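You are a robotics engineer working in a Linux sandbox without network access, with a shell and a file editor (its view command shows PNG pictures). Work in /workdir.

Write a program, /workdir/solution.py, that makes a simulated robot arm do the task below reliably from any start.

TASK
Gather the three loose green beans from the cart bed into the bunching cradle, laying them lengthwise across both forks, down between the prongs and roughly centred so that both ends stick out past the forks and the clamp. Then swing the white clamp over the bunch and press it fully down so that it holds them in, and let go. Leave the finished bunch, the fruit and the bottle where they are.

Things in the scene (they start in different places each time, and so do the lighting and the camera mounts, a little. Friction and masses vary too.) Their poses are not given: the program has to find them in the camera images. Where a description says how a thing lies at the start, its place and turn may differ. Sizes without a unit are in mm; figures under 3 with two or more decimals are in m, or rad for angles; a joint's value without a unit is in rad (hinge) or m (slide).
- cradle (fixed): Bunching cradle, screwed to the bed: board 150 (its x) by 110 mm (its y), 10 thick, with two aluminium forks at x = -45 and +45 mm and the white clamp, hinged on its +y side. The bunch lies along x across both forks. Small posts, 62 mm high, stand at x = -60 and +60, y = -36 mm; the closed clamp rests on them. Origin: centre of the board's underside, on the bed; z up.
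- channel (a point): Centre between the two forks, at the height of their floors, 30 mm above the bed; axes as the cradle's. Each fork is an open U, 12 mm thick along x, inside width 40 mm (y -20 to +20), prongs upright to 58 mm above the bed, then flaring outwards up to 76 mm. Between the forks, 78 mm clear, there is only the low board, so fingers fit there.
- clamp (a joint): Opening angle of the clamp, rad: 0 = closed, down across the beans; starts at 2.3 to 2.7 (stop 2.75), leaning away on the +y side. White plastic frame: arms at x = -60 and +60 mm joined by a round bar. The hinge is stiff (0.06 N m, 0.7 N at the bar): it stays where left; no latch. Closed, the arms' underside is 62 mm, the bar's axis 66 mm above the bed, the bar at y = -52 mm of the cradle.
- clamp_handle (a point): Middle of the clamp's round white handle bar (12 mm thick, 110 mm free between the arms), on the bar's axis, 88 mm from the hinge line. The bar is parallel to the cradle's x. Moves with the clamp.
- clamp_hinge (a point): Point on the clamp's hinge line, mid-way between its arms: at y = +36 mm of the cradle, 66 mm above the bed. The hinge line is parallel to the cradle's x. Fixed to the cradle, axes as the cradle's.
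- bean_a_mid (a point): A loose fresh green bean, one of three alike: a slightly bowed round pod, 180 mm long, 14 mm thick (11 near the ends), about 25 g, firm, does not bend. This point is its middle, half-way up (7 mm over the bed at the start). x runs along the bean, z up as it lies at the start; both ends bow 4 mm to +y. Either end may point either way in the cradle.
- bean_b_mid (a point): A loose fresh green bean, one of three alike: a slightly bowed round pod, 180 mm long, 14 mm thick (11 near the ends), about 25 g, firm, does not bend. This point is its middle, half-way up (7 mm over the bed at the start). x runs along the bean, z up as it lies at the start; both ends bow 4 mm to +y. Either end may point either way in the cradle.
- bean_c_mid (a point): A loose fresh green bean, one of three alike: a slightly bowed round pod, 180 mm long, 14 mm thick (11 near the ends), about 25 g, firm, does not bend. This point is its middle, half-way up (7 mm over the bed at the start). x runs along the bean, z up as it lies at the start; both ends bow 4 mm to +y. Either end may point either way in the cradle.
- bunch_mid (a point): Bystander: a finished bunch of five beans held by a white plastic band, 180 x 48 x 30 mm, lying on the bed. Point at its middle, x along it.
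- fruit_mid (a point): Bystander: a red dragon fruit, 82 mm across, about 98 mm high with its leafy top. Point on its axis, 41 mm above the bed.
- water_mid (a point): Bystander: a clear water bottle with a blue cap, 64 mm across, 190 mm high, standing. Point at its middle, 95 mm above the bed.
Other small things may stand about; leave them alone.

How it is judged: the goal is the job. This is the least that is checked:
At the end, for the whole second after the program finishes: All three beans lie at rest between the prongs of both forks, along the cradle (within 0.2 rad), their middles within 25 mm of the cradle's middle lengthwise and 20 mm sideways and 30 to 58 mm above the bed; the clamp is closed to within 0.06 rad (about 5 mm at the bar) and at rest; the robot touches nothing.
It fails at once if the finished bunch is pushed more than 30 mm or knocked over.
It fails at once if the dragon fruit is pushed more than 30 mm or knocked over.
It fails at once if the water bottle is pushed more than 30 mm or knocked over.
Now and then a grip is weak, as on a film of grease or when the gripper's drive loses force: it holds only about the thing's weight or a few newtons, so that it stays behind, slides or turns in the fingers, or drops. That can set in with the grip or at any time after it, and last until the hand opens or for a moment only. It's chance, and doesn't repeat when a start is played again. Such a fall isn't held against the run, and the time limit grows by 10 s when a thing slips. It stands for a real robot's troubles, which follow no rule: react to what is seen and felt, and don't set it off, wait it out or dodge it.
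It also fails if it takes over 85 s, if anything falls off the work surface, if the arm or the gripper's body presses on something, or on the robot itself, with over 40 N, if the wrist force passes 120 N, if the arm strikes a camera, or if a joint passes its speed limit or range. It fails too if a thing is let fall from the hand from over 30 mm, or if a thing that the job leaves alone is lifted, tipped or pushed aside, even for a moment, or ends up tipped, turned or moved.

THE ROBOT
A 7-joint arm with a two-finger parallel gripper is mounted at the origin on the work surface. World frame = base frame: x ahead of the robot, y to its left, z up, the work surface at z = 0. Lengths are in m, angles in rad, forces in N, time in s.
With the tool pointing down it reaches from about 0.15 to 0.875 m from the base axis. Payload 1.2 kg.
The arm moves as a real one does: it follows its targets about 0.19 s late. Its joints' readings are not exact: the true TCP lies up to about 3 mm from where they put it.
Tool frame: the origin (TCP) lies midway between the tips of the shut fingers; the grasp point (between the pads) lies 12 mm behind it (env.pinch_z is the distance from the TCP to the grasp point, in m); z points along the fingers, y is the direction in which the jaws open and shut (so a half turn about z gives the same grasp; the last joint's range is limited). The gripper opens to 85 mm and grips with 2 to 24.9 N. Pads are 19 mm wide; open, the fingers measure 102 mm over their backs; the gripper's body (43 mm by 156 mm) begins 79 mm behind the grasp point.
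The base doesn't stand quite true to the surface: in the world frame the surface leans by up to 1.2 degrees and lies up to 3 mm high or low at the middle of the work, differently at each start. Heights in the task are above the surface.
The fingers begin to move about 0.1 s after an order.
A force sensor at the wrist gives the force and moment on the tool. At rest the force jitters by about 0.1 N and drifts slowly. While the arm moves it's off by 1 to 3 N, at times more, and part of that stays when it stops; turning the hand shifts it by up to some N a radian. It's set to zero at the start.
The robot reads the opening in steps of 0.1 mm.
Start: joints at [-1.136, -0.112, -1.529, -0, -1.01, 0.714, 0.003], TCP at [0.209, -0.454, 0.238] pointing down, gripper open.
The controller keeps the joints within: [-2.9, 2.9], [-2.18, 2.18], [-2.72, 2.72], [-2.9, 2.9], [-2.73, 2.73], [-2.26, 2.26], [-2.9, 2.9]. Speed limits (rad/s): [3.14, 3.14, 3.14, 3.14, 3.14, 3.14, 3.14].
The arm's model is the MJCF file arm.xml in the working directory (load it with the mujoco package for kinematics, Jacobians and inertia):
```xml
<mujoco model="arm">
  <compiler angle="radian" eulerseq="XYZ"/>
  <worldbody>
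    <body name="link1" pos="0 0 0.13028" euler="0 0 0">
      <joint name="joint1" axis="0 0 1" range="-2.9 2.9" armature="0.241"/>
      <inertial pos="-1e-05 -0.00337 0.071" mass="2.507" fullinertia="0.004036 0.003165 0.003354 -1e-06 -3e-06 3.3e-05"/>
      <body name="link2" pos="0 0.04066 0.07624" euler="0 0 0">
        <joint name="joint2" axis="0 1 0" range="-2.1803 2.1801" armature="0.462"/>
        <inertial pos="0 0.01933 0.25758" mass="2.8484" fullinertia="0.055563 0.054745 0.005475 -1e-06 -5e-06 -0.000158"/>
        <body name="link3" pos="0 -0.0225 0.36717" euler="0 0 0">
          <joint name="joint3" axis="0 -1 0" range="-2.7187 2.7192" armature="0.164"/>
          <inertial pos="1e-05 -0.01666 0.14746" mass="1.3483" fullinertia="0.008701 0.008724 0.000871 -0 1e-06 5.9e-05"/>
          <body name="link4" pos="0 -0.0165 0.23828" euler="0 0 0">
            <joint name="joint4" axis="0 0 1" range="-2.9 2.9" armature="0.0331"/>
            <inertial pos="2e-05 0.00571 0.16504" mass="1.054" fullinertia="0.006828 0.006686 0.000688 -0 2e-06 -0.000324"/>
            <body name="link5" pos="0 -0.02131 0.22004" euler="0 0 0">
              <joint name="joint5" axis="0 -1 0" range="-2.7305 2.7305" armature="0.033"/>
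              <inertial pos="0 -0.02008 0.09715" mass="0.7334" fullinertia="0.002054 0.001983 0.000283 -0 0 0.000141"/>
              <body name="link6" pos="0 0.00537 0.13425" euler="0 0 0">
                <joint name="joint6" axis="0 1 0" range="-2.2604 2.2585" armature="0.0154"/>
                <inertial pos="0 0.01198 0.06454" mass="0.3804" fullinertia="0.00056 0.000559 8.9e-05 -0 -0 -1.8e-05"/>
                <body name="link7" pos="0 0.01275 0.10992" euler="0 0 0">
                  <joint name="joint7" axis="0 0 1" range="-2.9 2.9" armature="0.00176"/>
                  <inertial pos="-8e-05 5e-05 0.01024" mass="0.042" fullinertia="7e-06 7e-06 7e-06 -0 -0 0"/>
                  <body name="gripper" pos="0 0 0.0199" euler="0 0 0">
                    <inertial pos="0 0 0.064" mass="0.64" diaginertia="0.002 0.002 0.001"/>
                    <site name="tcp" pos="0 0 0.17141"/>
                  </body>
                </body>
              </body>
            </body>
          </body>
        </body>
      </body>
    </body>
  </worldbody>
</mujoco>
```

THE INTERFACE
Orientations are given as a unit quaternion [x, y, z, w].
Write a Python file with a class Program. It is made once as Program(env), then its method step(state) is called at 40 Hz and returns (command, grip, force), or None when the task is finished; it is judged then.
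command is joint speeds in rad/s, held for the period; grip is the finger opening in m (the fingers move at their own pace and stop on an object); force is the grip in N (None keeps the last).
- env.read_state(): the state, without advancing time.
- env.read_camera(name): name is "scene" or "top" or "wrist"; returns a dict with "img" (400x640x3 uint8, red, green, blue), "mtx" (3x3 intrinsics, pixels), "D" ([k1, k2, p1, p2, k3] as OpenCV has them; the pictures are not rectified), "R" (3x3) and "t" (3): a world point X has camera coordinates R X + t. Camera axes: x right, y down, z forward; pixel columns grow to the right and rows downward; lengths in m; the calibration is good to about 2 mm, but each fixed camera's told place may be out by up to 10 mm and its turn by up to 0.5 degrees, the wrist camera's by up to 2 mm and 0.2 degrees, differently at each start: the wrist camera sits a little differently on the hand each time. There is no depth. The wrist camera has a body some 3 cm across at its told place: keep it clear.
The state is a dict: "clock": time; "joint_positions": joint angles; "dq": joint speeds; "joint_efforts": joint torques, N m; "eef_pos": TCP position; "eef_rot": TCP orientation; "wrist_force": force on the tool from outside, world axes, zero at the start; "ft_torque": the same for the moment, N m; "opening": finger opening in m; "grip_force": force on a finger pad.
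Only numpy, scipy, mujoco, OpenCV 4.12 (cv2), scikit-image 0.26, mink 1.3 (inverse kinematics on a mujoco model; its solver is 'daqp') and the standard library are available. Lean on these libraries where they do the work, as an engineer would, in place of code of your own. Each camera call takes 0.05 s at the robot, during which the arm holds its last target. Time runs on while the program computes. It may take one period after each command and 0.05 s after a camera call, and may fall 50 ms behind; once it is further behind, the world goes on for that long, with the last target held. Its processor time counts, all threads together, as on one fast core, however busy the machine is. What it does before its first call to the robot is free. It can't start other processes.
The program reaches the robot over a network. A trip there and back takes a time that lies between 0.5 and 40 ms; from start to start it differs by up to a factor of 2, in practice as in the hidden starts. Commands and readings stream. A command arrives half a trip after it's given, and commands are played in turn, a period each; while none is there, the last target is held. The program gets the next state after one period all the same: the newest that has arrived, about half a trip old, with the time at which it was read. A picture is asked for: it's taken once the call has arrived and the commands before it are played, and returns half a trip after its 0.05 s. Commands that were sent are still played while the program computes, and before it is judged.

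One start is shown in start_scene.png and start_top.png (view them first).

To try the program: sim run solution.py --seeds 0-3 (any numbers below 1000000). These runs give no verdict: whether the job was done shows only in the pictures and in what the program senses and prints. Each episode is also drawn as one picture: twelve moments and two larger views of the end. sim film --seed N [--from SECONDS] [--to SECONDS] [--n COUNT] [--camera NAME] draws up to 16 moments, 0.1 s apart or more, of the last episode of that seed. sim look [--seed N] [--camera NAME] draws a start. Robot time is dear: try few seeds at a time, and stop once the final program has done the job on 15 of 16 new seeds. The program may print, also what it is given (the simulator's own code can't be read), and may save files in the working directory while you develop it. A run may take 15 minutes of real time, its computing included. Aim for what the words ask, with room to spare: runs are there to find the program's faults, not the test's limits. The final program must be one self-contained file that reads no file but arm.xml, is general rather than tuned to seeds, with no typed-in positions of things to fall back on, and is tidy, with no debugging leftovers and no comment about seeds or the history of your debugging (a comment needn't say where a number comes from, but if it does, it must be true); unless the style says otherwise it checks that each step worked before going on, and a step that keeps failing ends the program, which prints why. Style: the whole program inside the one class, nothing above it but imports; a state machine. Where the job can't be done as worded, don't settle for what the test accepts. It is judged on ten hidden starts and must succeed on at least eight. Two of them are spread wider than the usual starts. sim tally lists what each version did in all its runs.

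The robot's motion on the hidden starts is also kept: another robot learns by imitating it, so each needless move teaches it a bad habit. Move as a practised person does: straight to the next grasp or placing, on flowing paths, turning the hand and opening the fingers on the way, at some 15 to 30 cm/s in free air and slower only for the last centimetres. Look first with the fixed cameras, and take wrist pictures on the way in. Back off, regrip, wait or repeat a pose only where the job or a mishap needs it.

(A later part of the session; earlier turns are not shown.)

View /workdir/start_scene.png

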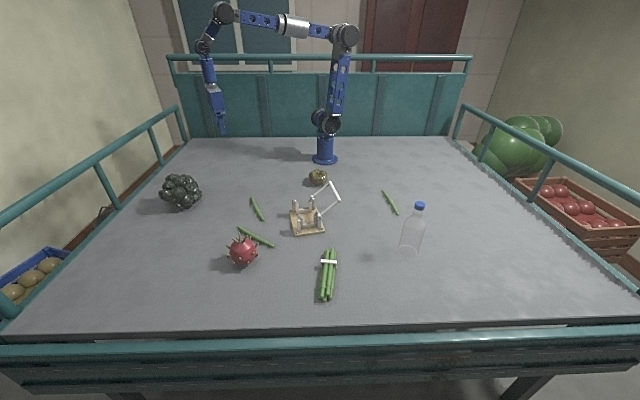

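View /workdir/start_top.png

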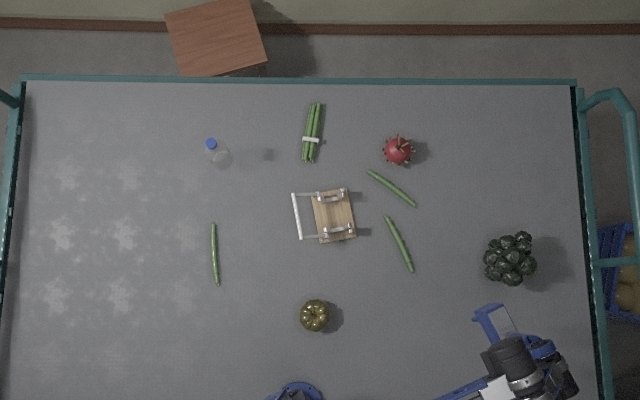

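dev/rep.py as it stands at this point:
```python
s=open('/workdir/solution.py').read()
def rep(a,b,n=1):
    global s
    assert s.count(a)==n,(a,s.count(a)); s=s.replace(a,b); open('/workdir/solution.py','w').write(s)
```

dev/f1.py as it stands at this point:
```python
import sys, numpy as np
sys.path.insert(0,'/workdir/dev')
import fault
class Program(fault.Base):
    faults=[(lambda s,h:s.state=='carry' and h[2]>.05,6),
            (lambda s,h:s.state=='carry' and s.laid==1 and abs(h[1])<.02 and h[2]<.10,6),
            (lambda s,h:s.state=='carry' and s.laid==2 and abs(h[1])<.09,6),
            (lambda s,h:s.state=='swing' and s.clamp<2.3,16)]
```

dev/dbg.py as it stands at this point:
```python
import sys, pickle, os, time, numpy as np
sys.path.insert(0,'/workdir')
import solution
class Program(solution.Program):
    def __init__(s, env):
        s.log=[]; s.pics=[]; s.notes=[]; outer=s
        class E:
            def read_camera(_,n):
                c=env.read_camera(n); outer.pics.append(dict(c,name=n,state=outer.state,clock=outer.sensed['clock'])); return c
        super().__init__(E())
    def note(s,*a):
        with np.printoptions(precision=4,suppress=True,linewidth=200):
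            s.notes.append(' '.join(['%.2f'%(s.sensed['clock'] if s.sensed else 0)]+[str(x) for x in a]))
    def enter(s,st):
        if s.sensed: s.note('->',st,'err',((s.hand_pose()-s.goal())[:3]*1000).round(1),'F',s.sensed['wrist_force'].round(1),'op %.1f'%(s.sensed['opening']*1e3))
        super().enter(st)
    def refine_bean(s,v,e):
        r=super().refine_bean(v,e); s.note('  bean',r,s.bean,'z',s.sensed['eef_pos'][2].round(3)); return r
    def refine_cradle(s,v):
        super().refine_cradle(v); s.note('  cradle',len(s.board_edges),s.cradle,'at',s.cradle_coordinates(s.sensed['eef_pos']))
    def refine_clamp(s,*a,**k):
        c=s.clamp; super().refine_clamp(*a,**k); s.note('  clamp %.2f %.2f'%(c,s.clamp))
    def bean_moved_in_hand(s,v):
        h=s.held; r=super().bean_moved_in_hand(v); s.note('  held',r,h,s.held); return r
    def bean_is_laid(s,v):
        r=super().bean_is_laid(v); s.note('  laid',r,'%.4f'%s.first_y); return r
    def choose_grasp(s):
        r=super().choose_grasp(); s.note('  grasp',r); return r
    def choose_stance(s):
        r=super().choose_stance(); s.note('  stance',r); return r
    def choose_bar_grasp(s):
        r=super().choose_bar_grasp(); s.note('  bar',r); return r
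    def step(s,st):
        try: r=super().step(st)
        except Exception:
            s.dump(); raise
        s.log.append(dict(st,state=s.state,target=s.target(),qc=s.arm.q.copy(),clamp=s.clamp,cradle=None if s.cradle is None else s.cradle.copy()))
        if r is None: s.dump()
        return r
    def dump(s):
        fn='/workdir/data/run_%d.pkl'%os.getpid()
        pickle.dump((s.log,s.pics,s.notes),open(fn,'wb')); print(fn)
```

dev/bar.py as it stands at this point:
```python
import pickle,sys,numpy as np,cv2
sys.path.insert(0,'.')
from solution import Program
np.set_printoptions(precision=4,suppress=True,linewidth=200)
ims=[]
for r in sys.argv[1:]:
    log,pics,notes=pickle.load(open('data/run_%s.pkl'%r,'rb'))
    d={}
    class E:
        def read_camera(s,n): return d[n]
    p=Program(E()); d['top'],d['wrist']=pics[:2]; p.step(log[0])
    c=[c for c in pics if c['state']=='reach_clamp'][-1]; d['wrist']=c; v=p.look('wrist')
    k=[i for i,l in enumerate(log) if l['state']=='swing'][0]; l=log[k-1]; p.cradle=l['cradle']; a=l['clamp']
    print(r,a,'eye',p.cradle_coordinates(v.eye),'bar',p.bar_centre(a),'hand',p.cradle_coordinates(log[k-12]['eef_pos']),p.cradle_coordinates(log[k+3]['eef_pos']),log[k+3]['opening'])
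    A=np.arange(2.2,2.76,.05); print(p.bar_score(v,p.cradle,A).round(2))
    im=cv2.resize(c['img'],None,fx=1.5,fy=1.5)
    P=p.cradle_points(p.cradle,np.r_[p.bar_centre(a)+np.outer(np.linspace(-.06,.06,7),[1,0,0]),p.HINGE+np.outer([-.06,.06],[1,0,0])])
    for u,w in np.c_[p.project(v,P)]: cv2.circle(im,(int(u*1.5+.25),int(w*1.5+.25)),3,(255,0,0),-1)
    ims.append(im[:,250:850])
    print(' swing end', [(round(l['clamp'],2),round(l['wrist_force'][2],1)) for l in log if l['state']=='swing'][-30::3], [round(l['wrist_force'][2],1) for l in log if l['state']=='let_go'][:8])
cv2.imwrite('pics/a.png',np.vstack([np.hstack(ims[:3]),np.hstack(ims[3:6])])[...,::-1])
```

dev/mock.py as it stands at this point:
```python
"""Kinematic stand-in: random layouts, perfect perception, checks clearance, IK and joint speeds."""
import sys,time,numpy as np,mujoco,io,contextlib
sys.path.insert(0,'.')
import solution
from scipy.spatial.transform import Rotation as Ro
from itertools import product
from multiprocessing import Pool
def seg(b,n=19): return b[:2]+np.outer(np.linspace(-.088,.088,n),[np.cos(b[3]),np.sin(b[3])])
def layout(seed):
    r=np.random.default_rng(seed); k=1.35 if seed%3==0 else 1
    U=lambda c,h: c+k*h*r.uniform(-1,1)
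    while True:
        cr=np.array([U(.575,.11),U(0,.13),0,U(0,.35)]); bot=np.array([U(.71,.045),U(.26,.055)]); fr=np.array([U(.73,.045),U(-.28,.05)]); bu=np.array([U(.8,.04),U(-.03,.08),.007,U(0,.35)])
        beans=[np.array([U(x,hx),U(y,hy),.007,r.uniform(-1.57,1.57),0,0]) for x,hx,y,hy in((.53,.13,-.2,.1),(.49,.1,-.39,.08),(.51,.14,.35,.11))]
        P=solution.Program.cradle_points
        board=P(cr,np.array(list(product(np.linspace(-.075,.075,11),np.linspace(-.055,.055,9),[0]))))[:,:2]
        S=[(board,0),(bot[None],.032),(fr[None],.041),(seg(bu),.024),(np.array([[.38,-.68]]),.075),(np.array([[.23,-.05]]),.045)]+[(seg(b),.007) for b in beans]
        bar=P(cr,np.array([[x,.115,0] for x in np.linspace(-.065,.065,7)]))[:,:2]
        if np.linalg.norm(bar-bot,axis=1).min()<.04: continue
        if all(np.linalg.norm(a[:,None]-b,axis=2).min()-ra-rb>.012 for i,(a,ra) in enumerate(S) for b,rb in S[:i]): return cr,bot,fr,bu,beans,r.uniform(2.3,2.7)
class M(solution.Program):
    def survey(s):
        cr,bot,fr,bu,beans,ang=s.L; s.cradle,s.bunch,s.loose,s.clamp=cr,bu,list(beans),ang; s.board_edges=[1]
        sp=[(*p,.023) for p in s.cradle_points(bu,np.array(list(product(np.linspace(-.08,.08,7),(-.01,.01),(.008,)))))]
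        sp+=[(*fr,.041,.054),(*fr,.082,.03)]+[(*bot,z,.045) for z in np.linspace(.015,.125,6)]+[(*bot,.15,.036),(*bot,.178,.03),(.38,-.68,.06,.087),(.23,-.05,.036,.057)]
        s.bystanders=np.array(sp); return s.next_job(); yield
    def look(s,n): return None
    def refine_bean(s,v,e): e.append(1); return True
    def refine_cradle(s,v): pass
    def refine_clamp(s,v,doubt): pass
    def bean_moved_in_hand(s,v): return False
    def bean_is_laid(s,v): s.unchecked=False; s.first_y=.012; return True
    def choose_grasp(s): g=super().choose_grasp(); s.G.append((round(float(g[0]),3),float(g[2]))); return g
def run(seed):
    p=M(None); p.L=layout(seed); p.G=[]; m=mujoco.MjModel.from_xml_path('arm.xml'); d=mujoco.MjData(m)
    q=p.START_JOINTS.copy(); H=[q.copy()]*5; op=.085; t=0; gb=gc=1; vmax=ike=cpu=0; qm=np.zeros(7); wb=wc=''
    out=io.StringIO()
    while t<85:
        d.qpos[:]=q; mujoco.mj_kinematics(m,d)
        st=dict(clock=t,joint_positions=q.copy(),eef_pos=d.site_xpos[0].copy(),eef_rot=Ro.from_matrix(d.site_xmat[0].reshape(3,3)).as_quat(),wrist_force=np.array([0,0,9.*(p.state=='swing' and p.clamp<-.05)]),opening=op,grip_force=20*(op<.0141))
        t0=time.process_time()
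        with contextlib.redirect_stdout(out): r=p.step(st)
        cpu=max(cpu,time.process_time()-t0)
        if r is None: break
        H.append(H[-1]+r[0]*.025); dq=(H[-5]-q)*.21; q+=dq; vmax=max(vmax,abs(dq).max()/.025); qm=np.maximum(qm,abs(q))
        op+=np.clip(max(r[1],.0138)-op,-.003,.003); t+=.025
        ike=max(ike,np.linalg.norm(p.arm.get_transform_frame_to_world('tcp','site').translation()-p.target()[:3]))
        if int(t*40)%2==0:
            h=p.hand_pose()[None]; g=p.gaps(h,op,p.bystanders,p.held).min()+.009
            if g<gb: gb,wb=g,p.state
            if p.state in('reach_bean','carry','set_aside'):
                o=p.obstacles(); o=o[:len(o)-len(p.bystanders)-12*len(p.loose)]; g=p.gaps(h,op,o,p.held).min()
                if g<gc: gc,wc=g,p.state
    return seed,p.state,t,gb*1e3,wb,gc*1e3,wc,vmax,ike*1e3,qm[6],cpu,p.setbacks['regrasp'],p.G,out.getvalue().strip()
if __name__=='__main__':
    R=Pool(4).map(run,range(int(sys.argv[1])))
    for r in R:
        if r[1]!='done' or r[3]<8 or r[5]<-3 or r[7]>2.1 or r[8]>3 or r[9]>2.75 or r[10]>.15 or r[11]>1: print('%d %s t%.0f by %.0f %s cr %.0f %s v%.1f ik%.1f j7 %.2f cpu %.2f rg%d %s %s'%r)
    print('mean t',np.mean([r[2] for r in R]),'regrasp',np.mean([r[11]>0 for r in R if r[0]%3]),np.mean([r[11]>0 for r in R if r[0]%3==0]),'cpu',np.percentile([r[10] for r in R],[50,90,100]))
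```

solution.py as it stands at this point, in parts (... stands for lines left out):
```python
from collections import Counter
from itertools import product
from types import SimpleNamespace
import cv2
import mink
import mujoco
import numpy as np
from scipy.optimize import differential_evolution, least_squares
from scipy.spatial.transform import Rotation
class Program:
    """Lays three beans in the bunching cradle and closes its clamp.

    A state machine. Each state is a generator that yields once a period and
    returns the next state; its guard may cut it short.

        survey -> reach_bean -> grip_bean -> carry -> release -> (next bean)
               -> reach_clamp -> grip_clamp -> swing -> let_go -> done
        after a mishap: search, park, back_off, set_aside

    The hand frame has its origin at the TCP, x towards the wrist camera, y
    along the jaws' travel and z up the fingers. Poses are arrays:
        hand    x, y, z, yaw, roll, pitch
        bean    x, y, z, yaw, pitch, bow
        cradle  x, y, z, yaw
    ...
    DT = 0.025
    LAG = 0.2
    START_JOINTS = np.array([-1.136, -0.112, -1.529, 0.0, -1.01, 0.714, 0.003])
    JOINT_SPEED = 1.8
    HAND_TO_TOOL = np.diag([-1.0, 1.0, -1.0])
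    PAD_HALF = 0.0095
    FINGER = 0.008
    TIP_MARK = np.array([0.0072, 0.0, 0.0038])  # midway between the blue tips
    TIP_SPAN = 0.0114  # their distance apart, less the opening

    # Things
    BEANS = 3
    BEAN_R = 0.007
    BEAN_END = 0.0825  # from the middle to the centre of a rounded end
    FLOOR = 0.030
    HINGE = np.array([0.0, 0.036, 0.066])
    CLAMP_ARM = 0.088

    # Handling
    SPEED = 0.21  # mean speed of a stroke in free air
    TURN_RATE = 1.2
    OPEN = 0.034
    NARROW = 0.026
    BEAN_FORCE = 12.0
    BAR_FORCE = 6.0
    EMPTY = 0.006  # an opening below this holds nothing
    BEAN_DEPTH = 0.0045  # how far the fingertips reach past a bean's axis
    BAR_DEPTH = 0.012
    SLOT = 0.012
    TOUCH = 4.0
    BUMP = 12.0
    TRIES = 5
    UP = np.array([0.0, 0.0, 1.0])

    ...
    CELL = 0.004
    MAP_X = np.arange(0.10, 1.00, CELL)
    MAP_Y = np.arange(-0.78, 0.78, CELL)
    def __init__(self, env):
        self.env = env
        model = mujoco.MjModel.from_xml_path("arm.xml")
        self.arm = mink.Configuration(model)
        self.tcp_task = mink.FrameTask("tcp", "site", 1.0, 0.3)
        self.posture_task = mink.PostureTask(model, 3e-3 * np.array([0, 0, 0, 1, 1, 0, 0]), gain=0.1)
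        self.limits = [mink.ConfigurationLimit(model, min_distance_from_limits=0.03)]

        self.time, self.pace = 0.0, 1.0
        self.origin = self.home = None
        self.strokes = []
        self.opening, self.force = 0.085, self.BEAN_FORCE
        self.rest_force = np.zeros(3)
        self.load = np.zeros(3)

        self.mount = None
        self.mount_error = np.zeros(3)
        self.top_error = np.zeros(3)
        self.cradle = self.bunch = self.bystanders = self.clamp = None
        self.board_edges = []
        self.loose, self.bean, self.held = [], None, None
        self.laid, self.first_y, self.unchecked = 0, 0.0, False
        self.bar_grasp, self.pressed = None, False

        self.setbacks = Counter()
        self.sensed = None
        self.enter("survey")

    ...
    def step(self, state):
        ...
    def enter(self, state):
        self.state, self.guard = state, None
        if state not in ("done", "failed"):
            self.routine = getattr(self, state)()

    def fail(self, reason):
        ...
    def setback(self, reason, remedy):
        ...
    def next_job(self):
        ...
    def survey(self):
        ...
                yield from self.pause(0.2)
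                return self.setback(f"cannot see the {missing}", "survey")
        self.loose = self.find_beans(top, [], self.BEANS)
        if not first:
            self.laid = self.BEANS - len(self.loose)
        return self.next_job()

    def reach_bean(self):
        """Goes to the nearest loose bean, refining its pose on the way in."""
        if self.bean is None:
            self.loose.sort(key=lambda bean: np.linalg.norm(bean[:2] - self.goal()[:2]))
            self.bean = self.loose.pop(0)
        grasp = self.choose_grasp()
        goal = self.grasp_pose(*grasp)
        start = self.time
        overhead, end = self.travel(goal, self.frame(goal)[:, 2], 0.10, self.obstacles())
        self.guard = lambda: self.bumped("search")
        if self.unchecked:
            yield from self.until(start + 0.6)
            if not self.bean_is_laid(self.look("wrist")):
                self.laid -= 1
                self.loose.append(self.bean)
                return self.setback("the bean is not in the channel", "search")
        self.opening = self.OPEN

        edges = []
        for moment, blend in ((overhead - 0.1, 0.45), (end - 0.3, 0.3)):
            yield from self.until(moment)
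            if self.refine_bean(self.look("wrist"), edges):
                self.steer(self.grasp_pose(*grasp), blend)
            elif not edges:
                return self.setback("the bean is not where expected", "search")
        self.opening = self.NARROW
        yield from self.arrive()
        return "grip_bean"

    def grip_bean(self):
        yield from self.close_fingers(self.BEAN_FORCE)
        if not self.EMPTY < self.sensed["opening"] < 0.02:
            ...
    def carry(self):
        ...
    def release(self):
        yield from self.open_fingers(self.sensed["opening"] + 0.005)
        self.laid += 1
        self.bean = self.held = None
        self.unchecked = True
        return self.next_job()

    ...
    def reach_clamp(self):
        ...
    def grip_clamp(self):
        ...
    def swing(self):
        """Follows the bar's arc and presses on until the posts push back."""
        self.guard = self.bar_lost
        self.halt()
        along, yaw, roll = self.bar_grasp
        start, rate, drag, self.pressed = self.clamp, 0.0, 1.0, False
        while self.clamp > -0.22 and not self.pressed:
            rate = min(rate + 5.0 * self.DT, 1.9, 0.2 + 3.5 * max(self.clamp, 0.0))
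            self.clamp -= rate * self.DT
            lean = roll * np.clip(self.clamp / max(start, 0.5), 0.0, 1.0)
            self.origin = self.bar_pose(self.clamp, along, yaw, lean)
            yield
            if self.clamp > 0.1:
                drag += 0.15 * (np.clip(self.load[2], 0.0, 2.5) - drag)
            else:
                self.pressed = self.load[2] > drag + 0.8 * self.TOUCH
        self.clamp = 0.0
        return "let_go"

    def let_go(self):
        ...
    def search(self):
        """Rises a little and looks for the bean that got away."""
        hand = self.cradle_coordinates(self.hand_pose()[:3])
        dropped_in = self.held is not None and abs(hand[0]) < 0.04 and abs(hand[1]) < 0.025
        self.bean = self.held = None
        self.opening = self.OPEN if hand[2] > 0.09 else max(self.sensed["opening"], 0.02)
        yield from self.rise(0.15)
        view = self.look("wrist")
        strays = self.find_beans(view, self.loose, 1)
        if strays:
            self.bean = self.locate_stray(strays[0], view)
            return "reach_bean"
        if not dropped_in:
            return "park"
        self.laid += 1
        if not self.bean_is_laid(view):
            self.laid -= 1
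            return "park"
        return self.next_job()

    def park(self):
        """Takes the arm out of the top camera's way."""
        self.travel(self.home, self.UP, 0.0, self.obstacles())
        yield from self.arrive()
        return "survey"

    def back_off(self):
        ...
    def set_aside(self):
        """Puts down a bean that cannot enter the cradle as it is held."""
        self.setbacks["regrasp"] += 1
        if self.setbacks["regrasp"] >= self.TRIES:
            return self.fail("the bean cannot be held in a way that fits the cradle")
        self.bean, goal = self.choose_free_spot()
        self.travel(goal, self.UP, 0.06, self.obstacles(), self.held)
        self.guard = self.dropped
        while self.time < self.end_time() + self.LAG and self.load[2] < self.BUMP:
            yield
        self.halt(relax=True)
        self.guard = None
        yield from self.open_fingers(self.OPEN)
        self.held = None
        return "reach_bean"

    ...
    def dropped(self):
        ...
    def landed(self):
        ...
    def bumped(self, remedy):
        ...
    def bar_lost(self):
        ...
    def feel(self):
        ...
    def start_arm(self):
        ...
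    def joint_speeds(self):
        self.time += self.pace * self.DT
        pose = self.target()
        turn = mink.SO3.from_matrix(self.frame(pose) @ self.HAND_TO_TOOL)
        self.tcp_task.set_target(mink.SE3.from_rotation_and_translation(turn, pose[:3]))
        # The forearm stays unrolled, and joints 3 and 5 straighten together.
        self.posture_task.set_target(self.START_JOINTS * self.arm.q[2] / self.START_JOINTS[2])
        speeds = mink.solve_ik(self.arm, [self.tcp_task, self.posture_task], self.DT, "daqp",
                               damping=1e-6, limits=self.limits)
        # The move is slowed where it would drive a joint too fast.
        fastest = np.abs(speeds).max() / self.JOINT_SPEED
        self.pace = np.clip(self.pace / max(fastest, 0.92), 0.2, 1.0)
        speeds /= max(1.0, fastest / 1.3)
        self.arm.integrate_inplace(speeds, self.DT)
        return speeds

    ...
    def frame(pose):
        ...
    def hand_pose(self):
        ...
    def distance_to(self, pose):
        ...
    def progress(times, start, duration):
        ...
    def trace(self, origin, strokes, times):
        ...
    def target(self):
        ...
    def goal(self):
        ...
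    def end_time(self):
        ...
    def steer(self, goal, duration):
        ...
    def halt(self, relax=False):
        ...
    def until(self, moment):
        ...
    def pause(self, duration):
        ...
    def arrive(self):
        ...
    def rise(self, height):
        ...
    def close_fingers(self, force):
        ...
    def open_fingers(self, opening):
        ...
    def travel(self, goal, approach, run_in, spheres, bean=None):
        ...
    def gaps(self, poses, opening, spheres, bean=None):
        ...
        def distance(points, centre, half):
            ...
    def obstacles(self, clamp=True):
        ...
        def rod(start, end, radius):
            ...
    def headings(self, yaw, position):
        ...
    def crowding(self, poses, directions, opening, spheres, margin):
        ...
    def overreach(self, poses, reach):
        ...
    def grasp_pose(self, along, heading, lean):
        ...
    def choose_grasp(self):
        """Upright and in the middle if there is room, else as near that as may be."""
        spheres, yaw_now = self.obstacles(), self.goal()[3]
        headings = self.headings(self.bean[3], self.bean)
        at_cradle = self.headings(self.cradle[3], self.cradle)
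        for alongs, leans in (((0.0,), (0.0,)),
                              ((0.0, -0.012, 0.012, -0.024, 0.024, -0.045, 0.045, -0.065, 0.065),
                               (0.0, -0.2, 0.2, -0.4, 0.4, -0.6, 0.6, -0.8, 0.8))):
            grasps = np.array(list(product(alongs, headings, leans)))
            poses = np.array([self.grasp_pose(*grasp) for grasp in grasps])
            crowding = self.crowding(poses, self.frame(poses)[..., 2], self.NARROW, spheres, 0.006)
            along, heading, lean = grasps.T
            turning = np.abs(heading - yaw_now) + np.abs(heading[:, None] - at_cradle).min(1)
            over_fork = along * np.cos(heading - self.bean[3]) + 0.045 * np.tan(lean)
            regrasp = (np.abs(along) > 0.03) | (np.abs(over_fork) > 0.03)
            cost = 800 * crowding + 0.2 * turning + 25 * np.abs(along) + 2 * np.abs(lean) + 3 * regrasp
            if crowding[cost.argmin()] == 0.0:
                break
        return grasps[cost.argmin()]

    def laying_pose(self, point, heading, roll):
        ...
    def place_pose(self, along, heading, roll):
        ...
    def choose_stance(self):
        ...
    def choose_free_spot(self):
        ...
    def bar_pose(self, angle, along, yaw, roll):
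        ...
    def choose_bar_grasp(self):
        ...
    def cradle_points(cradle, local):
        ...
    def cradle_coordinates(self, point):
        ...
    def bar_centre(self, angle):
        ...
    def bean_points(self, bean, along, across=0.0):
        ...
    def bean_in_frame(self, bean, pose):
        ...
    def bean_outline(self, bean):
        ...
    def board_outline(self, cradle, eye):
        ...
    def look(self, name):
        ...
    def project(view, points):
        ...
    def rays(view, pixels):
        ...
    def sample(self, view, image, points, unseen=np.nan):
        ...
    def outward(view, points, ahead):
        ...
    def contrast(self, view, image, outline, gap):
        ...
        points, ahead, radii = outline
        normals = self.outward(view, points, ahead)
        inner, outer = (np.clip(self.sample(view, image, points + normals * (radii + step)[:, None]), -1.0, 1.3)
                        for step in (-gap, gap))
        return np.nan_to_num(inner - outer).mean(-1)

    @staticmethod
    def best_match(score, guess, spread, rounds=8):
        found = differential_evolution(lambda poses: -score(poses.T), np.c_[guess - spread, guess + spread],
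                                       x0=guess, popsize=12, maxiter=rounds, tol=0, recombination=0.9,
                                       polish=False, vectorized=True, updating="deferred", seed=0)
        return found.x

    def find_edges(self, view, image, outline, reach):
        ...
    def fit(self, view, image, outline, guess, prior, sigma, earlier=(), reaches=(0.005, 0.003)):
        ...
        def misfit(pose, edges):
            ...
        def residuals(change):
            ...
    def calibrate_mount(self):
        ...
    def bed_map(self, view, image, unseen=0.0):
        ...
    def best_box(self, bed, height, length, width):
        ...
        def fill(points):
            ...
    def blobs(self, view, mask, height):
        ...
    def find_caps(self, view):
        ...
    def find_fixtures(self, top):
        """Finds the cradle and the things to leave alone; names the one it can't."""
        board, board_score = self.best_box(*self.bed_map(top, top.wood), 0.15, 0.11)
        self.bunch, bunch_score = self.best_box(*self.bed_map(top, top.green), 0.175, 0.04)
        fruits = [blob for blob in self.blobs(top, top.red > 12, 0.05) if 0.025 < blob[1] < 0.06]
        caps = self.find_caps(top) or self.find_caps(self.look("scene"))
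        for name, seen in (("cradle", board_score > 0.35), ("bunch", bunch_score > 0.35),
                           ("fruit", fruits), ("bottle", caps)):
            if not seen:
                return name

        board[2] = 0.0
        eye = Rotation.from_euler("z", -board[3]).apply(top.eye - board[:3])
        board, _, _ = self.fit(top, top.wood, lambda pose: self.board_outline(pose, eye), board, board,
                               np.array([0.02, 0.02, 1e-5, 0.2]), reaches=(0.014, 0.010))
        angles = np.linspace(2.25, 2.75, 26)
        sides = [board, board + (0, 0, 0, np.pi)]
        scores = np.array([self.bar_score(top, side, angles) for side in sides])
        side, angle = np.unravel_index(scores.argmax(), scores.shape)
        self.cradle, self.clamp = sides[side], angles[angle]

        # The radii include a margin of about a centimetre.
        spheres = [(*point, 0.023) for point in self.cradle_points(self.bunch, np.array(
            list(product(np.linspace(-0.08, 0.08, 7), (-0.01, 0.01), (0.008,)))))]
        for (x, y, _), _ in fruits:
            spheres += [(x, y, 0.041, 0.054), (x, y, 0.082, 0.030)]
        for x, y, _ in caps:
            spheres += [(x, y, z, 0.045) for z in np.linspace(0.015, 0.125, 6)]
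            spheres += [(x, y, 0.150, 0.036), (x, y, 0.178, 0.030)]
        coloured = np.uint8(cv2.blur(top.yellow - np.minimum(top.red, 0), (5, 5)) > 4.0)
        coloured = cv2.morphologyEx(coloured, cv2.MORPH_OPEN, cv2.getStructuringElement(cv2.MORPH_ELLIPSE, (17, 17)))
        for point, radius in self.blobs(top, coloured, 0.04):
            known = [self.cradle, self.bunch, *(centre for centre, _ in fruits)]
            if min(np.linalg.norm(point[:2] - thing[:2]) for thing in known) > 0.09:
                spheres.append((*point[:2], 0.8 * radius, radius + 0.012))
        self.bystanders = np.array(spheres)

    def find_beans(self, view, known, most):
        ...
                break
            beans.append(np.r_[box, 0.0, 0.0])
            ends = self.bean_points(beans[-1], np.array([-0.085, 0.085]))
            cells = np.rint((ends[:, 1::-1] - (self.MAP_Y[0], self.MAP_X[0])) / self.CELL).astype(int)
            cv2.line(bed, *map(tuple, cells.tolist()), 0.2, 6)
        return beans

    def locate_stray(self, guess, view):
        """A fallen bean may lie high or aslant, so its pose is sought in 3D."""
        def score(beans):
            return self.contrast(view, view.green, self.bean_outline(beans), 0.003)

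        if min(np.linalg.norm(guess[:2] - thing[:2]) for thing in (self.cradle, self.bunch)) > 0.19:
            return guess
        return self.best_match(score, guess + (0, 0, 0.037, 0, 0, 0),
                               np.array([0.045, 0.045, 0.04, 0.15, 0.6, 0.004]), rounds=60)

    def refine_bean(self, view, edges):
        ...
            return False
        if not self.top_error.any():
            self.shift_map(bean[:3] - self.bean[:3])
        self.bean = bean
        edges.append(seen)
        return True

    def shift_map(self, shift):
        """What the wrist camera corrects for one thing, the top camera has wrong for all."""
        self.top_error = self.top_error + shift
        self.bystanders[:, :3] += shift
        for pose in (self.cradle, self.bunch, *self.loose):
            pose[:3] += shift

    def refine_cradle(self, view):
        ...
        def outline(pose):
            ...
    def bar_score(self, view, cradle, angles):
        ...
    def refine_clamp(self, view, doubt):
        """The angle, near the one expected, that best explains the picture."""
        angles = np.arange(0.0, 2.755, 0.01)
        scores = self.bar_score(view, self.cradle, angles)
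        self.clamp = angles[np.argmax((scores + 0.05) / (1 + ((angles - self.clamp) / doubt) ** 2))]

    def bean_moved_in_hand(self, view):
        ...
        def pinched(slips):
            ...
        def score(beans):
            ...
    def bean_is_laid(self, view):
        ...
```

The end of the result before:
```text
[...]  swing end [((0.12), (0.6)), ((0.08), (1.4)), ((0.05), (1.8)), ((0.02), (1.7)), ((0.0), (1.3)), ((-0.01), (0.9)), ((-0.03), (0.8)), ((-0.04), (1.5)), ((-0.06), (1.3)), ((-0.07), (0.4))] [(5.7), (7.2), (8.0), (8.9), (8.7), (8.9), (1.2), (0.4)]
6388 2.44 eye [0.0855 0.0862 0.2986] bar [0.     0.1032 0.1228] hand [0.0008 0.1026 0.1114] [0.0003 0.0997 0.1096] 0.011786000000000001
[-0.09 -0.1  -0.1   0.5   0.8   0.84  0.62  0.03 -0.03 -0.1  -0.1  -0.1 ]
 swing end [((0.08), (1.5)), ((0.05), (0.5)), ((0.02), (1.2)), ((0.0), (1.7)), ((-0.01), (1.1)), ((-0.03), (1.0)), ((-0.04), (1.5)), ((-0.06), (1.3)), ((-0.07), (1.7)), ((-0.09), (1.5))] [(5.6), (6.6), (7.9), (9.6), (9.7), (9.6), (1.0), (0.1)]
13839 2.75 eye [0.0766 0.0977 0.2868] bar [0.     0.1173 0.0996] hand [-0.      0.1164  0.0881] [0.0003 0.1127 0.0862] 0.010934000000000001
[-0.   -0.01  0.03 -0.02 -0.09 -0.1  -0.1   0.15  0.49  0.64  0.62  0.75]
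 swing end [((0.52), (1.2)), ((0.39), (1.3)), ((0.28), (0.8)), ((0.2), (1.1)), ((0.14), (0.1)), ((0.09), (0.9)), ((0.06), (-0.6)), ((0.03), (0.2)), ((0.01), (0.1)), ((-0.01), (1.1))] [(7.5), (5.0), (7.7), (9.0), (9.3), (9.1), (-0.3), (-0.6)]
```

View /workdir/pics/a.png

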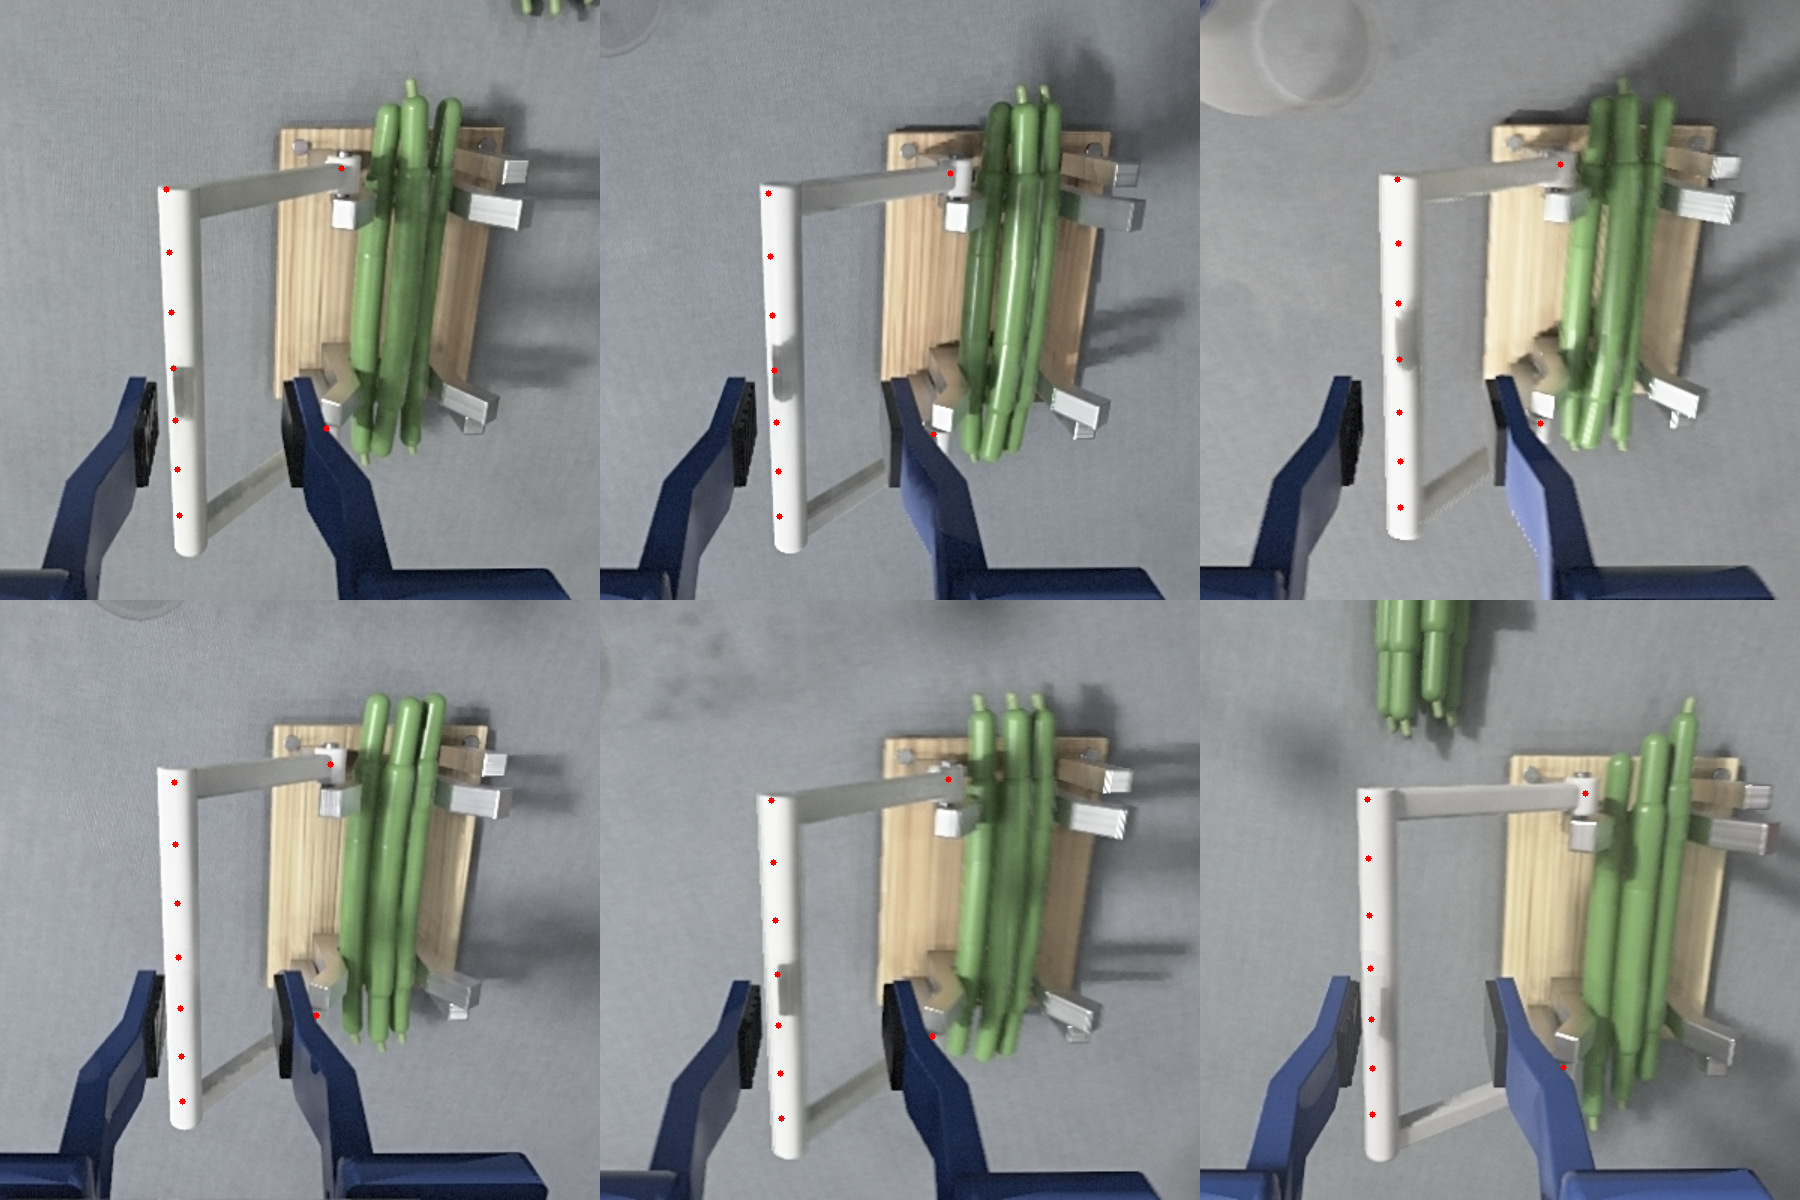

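```bash
cd /workdir; python - <<'E'
import sys; sys.path.insert(0,'dev')
from rep import rep
import rep as R
def between(a,b): s=R.s; i=s.index(a); return s[i:s.index(b,i)]
rep(between('        angles = np.arange(0.0, 2.755','    def bean_moved_in_hand'),'''        angles = np.arange(-0.2, 3.0, 0.01)
        scores = self.bar_score(view, self.cradle, angles)
        best = np.argmax((scores + 0.05) / (1 + ((angles - self.clamp) / doubt) ** 2))
        if scores[best] > 0.1:
            plateau = (np.abs(angles - angles[best]) < 0.3) & (scores > 0.4 * scores[best])
            self.clamp = np.clip(angles[plateau].mean(), 0.0, self.CLAMP_STOP)

''')
rep("    CLAMP_ARM = 0.088\n","    CLAMP_ARM = 0.088\n    CLAMP_STOP = 2.75\n")
rep("np.linspace(2.25, 2.75, 26)","np.linspace(2.25, self.CLAMP_STOP, 26)")
rep("0.2 + 3.5 * max(self.clamp, 0.0)","0.2 + 3.5 * max(self.clamp + 0.03, 0.0)")
rep("BAR_DEPTH = 0.012","BAR_DEPTH = 0.011")
rep("TRIES = 5","TRIES = 6")
rep("after a mishap: search, park,","after a mishap: search, inspect, park,")
rep("self.loose, self.bean, self.held = [], None, None\n","self.loose, self.bean, self.held = [], None, None\n        self.bean_edges, self.aslant = [], False\n")
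rep("self.state, self.guard = state, None","self.state, self.guard, self.top_pace = state, None, 1.0")
rep("0.92), 0.2, 1.0)","0.92), 0.2, self.top_pace)")
rep('''            self.bean = self.loose.pop(0)
''','''            self.aim_at(self.loose.pop(0))
''')
rep('''        edges = []
        for moment, blend in ((overhead - 0.1, 0.45), (end - 0.3, 0.3)):
            yield from self.until(moment)
            if self.refine_bean(self.look("wrist"), edges):
                self.steer(self.grasp_pose(*grasp), blend)
            elif not edges:
                return self.setback("the bean is not where expected", "search")
        self.opening = self.NARROW
''','''        if self.aslant:
            self.opening = self.NARROW
            yield from self.until(overhead)
            self.top_pace = 0.6
        else:
            for moment, blend in ((overhead - 0.1, 0.45), (end - 0.3, 0.3)):
                yield from self.until(moment)
                if self.refine_bean(self.look("wrist")):
                    self.steer(self.grasp_pose(*grasp), blend)
                elif not self.bean_edges:
                    return self.setback("the bean is not where expected", "search")
            self.opening = self.NARROW
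''')
rep('''    def reach_bean(self):
''','''    def aim_at(self, bean, aslant=False):
        self.bean, self.aslant, self.bean_edges = bean, aslant, []

    def reach_bean(self):
''')
rep('''        if self.bean is None:
            self.loose.sort(key=lambda bean: np.linalg.norm(bean[:2] - self.goal()[:2]))
            self.aim_at(self.loose.pop(0))
''','''        if self.bean is None:
            self.loose.sort(key=lambda bean: np.linalg.norm(bean[:2] - self.goal()[:2]))
            self.aim_at(self.loose.pop(0))
            if self.may_lie_aslant(self.bean) and self.bean_was_dropped:
                return "inspect"
''')
rep("self.bean_edges, self.aslant = [], False","self.bean_edges, self.aslant, self.bean_was_dropped = [], False, False")
rep('''        self.bean = self.held = None
        self.opening = self.OPEN if''','''        self.bean_was_dropped |= self.held is not None
        self.bean = self.held = None
        self.opening = self.OPEN if''')
rep('''            self.bean = self.locate_stray(strays[0], view)
            return "reach_bean"
''','''            self.aim_at(strays[0])
            return "inspect" if self.may_lie_aslant(self.bean) else "reach_bean"
''')
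rep('''    def park(self):''','''    def inspect(self):
        """Looks from both sides at a bean that may lie on top of something."""
        self.opening = 0.085
        self.guard = lambda: self.bumped("search")
        headings = self.headings(self.bean[3], self.bean)
        heading = headings[np.argmin(np.abs(headings - self.goal()[3]))]
        centre = np.r_[self.bean[:2], self.cradle[2] + 0.22, heading]
        stations = self.cradle_points(centre, np.array([(-0.015, -0.06, 0.0), (-0.015, 0.06, 0.0)]))
        views = []
        for station in sorted(stations, key=self.distance_to):
            self.travel(np.r_[station, heading, 0.0, 0.0], self.UP, 0.0, self.obstacles())
            yield from self.arrive()
            views.append(self.look("wrist"))
        if not self.triangulate_bean(views):
            return self.setback("cannot make out the fallen bean", "park")
        return "reach_bean"

    def park(self):''')
rep('''        self.bean, goal = self.choose_free_spot()
''','''        spot, goal = self.choose_free_spot()
        self.aim_at(spot)
''')
rep(between('    def locate_stray','    def shift_map'),'''    def may_lie_aslant(self, bean):
        """True if the bean, seen from above, comes close to anything it could rest on."""
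        spheres = self.obstacles()
        spheres = spheres[spheres[:, 2] < self.cradle[2] + 0.07]
        points = self.bean_points(bean, np.linspace(-self.BEAN_END, self.BEAN_END, 12))
        return np.min(np.linalg.norm(points[:, None, :2] - spheres[:, :2], axis=2) - spheres[:, 3]) < 0.004

    def triangulate_bean(self, views):
        """Finds the bean's height and slope from pictures taken either side of it."""
        def score(beans):
            outline = self.bean_outline(beans)
            return sum(self.contrast(view, view.green, outline, 0.004) for view in views)

        guess = np.r_[self.bean[:2], self.cradle[2] + 0.045, self.bean[3], 0.0, 0.0]
        guess = self.best_match(score, guess, np.array([0.05, 0.05, 0.04, 0.2, 0.7, 0.004]), rounds=50, breadth=25)
        sigma = np.array([0.005, 0.005, 0.005, 0.05, 0.05, 0.003])
        bean, edges, shares = guess, [], []
        for view in views:
            _, seen, share = self.fit(view, view.green, self.bean_outline, guess, guess, sigma)
            edges.append(seen)
        for view, other in zip(views, edges[::-1]):
            bean, _, share = self.fit(view, view.green, self.bean_outline, bean, guess, sigma, [other])
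            shares.append(share)
        self.aim_at(bean, aslant=True)
        return min(shares) > 0.25

    def refine_bean(self, view):
        """Updates the pose of a bean on the bed from one more wrist picture."""
        guess = self.bean
        if not self.bean_edges:
            guess = self.best_match(lambda beans: self.contrast(view, view.green, self.bean_outline(beans), 0.004),
                                    guess, np.array([0.025, 0.025, 0.012, 0.1, 0.001, 0.004]))
        bean, seen, share = self.fit(view, view.green, self.bean_outline, guess, np.r_[self.bean[:4], 0.0, 0.0],
                                     np.array([0.02, 0.02, 0.01, 0.1, 0.004, 0.004]), self.bean_edges)
        if share < 0.35:
            return False
        if not self.top_error.any():
            self.shift_map(bean[:3] - self.bean[:3])
        self.bean = bean
        self.bean_edges.append(seen)
        return True

''')
rep("spread, rounds=8):","spread, rounds=8, breadth=12):"); rep("popsize=12","popsize=breadth")
rep('''        spheres, yaw_now = self.obstacles(), self.goal()[3]
''','''        spheres, yaw_now = self.obstacles(), self.goal()[3]
        if self.laid:
            laid = np.array(list(product(np.linspace(-0.085, 0.085, 13), (-0.012, 0.0, 0.012), (0.036,))))
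            spheres = np.r_[spheres, np.c_[self.cradle_points(self.cradle, laid), np.full(len(laid), 0.006)]]
''')
E
sed -i 's/def refine_bean(s,v,e):/def triangulate_bean(s,v):\n        b=s.bean; r=super().triangulate_bean(v); s.note("  tri",r,b,s.bean); return r\n    def refine_bean(s,v):/; s/super().refine_bean(v,e)/super().refine_bean(v)/' dev/dbg.py
sed -i 's/def refine_bean(s,v,e): e.append(1); return True/def refine_bean(s,v): return True/' dev/mock.py
python dev/bar.py 5184 >/dev/null; python - <<'E'
import pickle,sys,numpy as np
sys.path.insert(0,'.')
from solution import Program
for r in '5184 6389 6386 6390 6388 13839'.split():
    log,pics,notes=pickle.load(open('data/run_%s.pkl'%r,'rb')); d={}
    class E:
        def read_camera(s,n): return d[n]
    p=Program(E()); d['top'],d['wrist']=pics[:2]; p.step(log[0]); a=p.clamp
    d['wrist']=[c for c in pics if c['state']=='reach_clamp'][-1]; p.cradle=log[-1]['cradle']; p.refine_clamp(p.look('wrist'),.3); b=p.clamp
    d['wrist']=pics[-1]; p.clamp=0; p.refine_clamp(p.look('wrist'),1.); print(a,b,p.bar_centre(b),p.clamp)
E
sim run dev/f1.py --seeds 8,9
```

```text
2.39 2.370000000000002 [0.         0.09907849 0.12736044] 0.030000000000000197
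2.45 2.415000000000002 [0.         0.10177492 0.12446075] 0.010000000000000175
2.39 2.390000000000002 [0.         0.100293   0.12608668] 0.020000000000000184
2.33 2.340000000000002 [0.         0.09720957 0.1292249 ] 0.0
2.41 2.4300000000000024 [0.         0.1026444  0.12346759] 0.0
2.65 2.735000000000002 [0.         0.11682569 0.10080242] 0.0
seed 8: ran (32.37 s, 0.2 s of it while the program computed)
  peaks (forces smoothed over 0.04 s; joint_speed as a share of its limit): {'wrist_N': 18.35, 'joint_speed': 0.25}
  printed:
    4.3 s, carry: the bean slipped out
    17.5 s, carry: the bean slipped out
    24.7 s, carry: the bean moved in the fingers
    24.9 s, set_aside: the bean slipped out
    Bunch clamped after 31.0 s.
    /workdir/data/run_20172.pkl
seed 9: ran (43.55 s, 0.19 s of it while the program computed)
  peaks (forces smoothed over 0.04 s; joint_speed as a share of its limit): {'wrist_N': 14.81, 'joint_speed': 0.4}
  printed:
    4.0 s, carry: the bean slipped out
    14.7 s, carry: the bean slipped out
    21.8 s, carry: the bean moved in the fingers
    22.0 s, set_aside: the bean slipped out
    32.0 s, carry: the bean slipped out
    Bunch clamped after 42.2 s.
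    /workdir/data/run_20173.pkl
seed 8 drawn, picture: /workdir/pics/film_23_8.png
seed 9 drawn, picture: /workdir/pics/film_23_9.png
2 run
Traceback (most recent call last):
  File "/workdir/dev/bar.py", line 21, in <module>
    cv2.imwrite('pics/a.png',np.vstack([np.hstack(ims[:3]),np.hstack(ims[3:6])])[...,::-1])
                                                           ~~~~~~~~~^^^^^^^^^^
ValueError: need at least one array to concatenate
```

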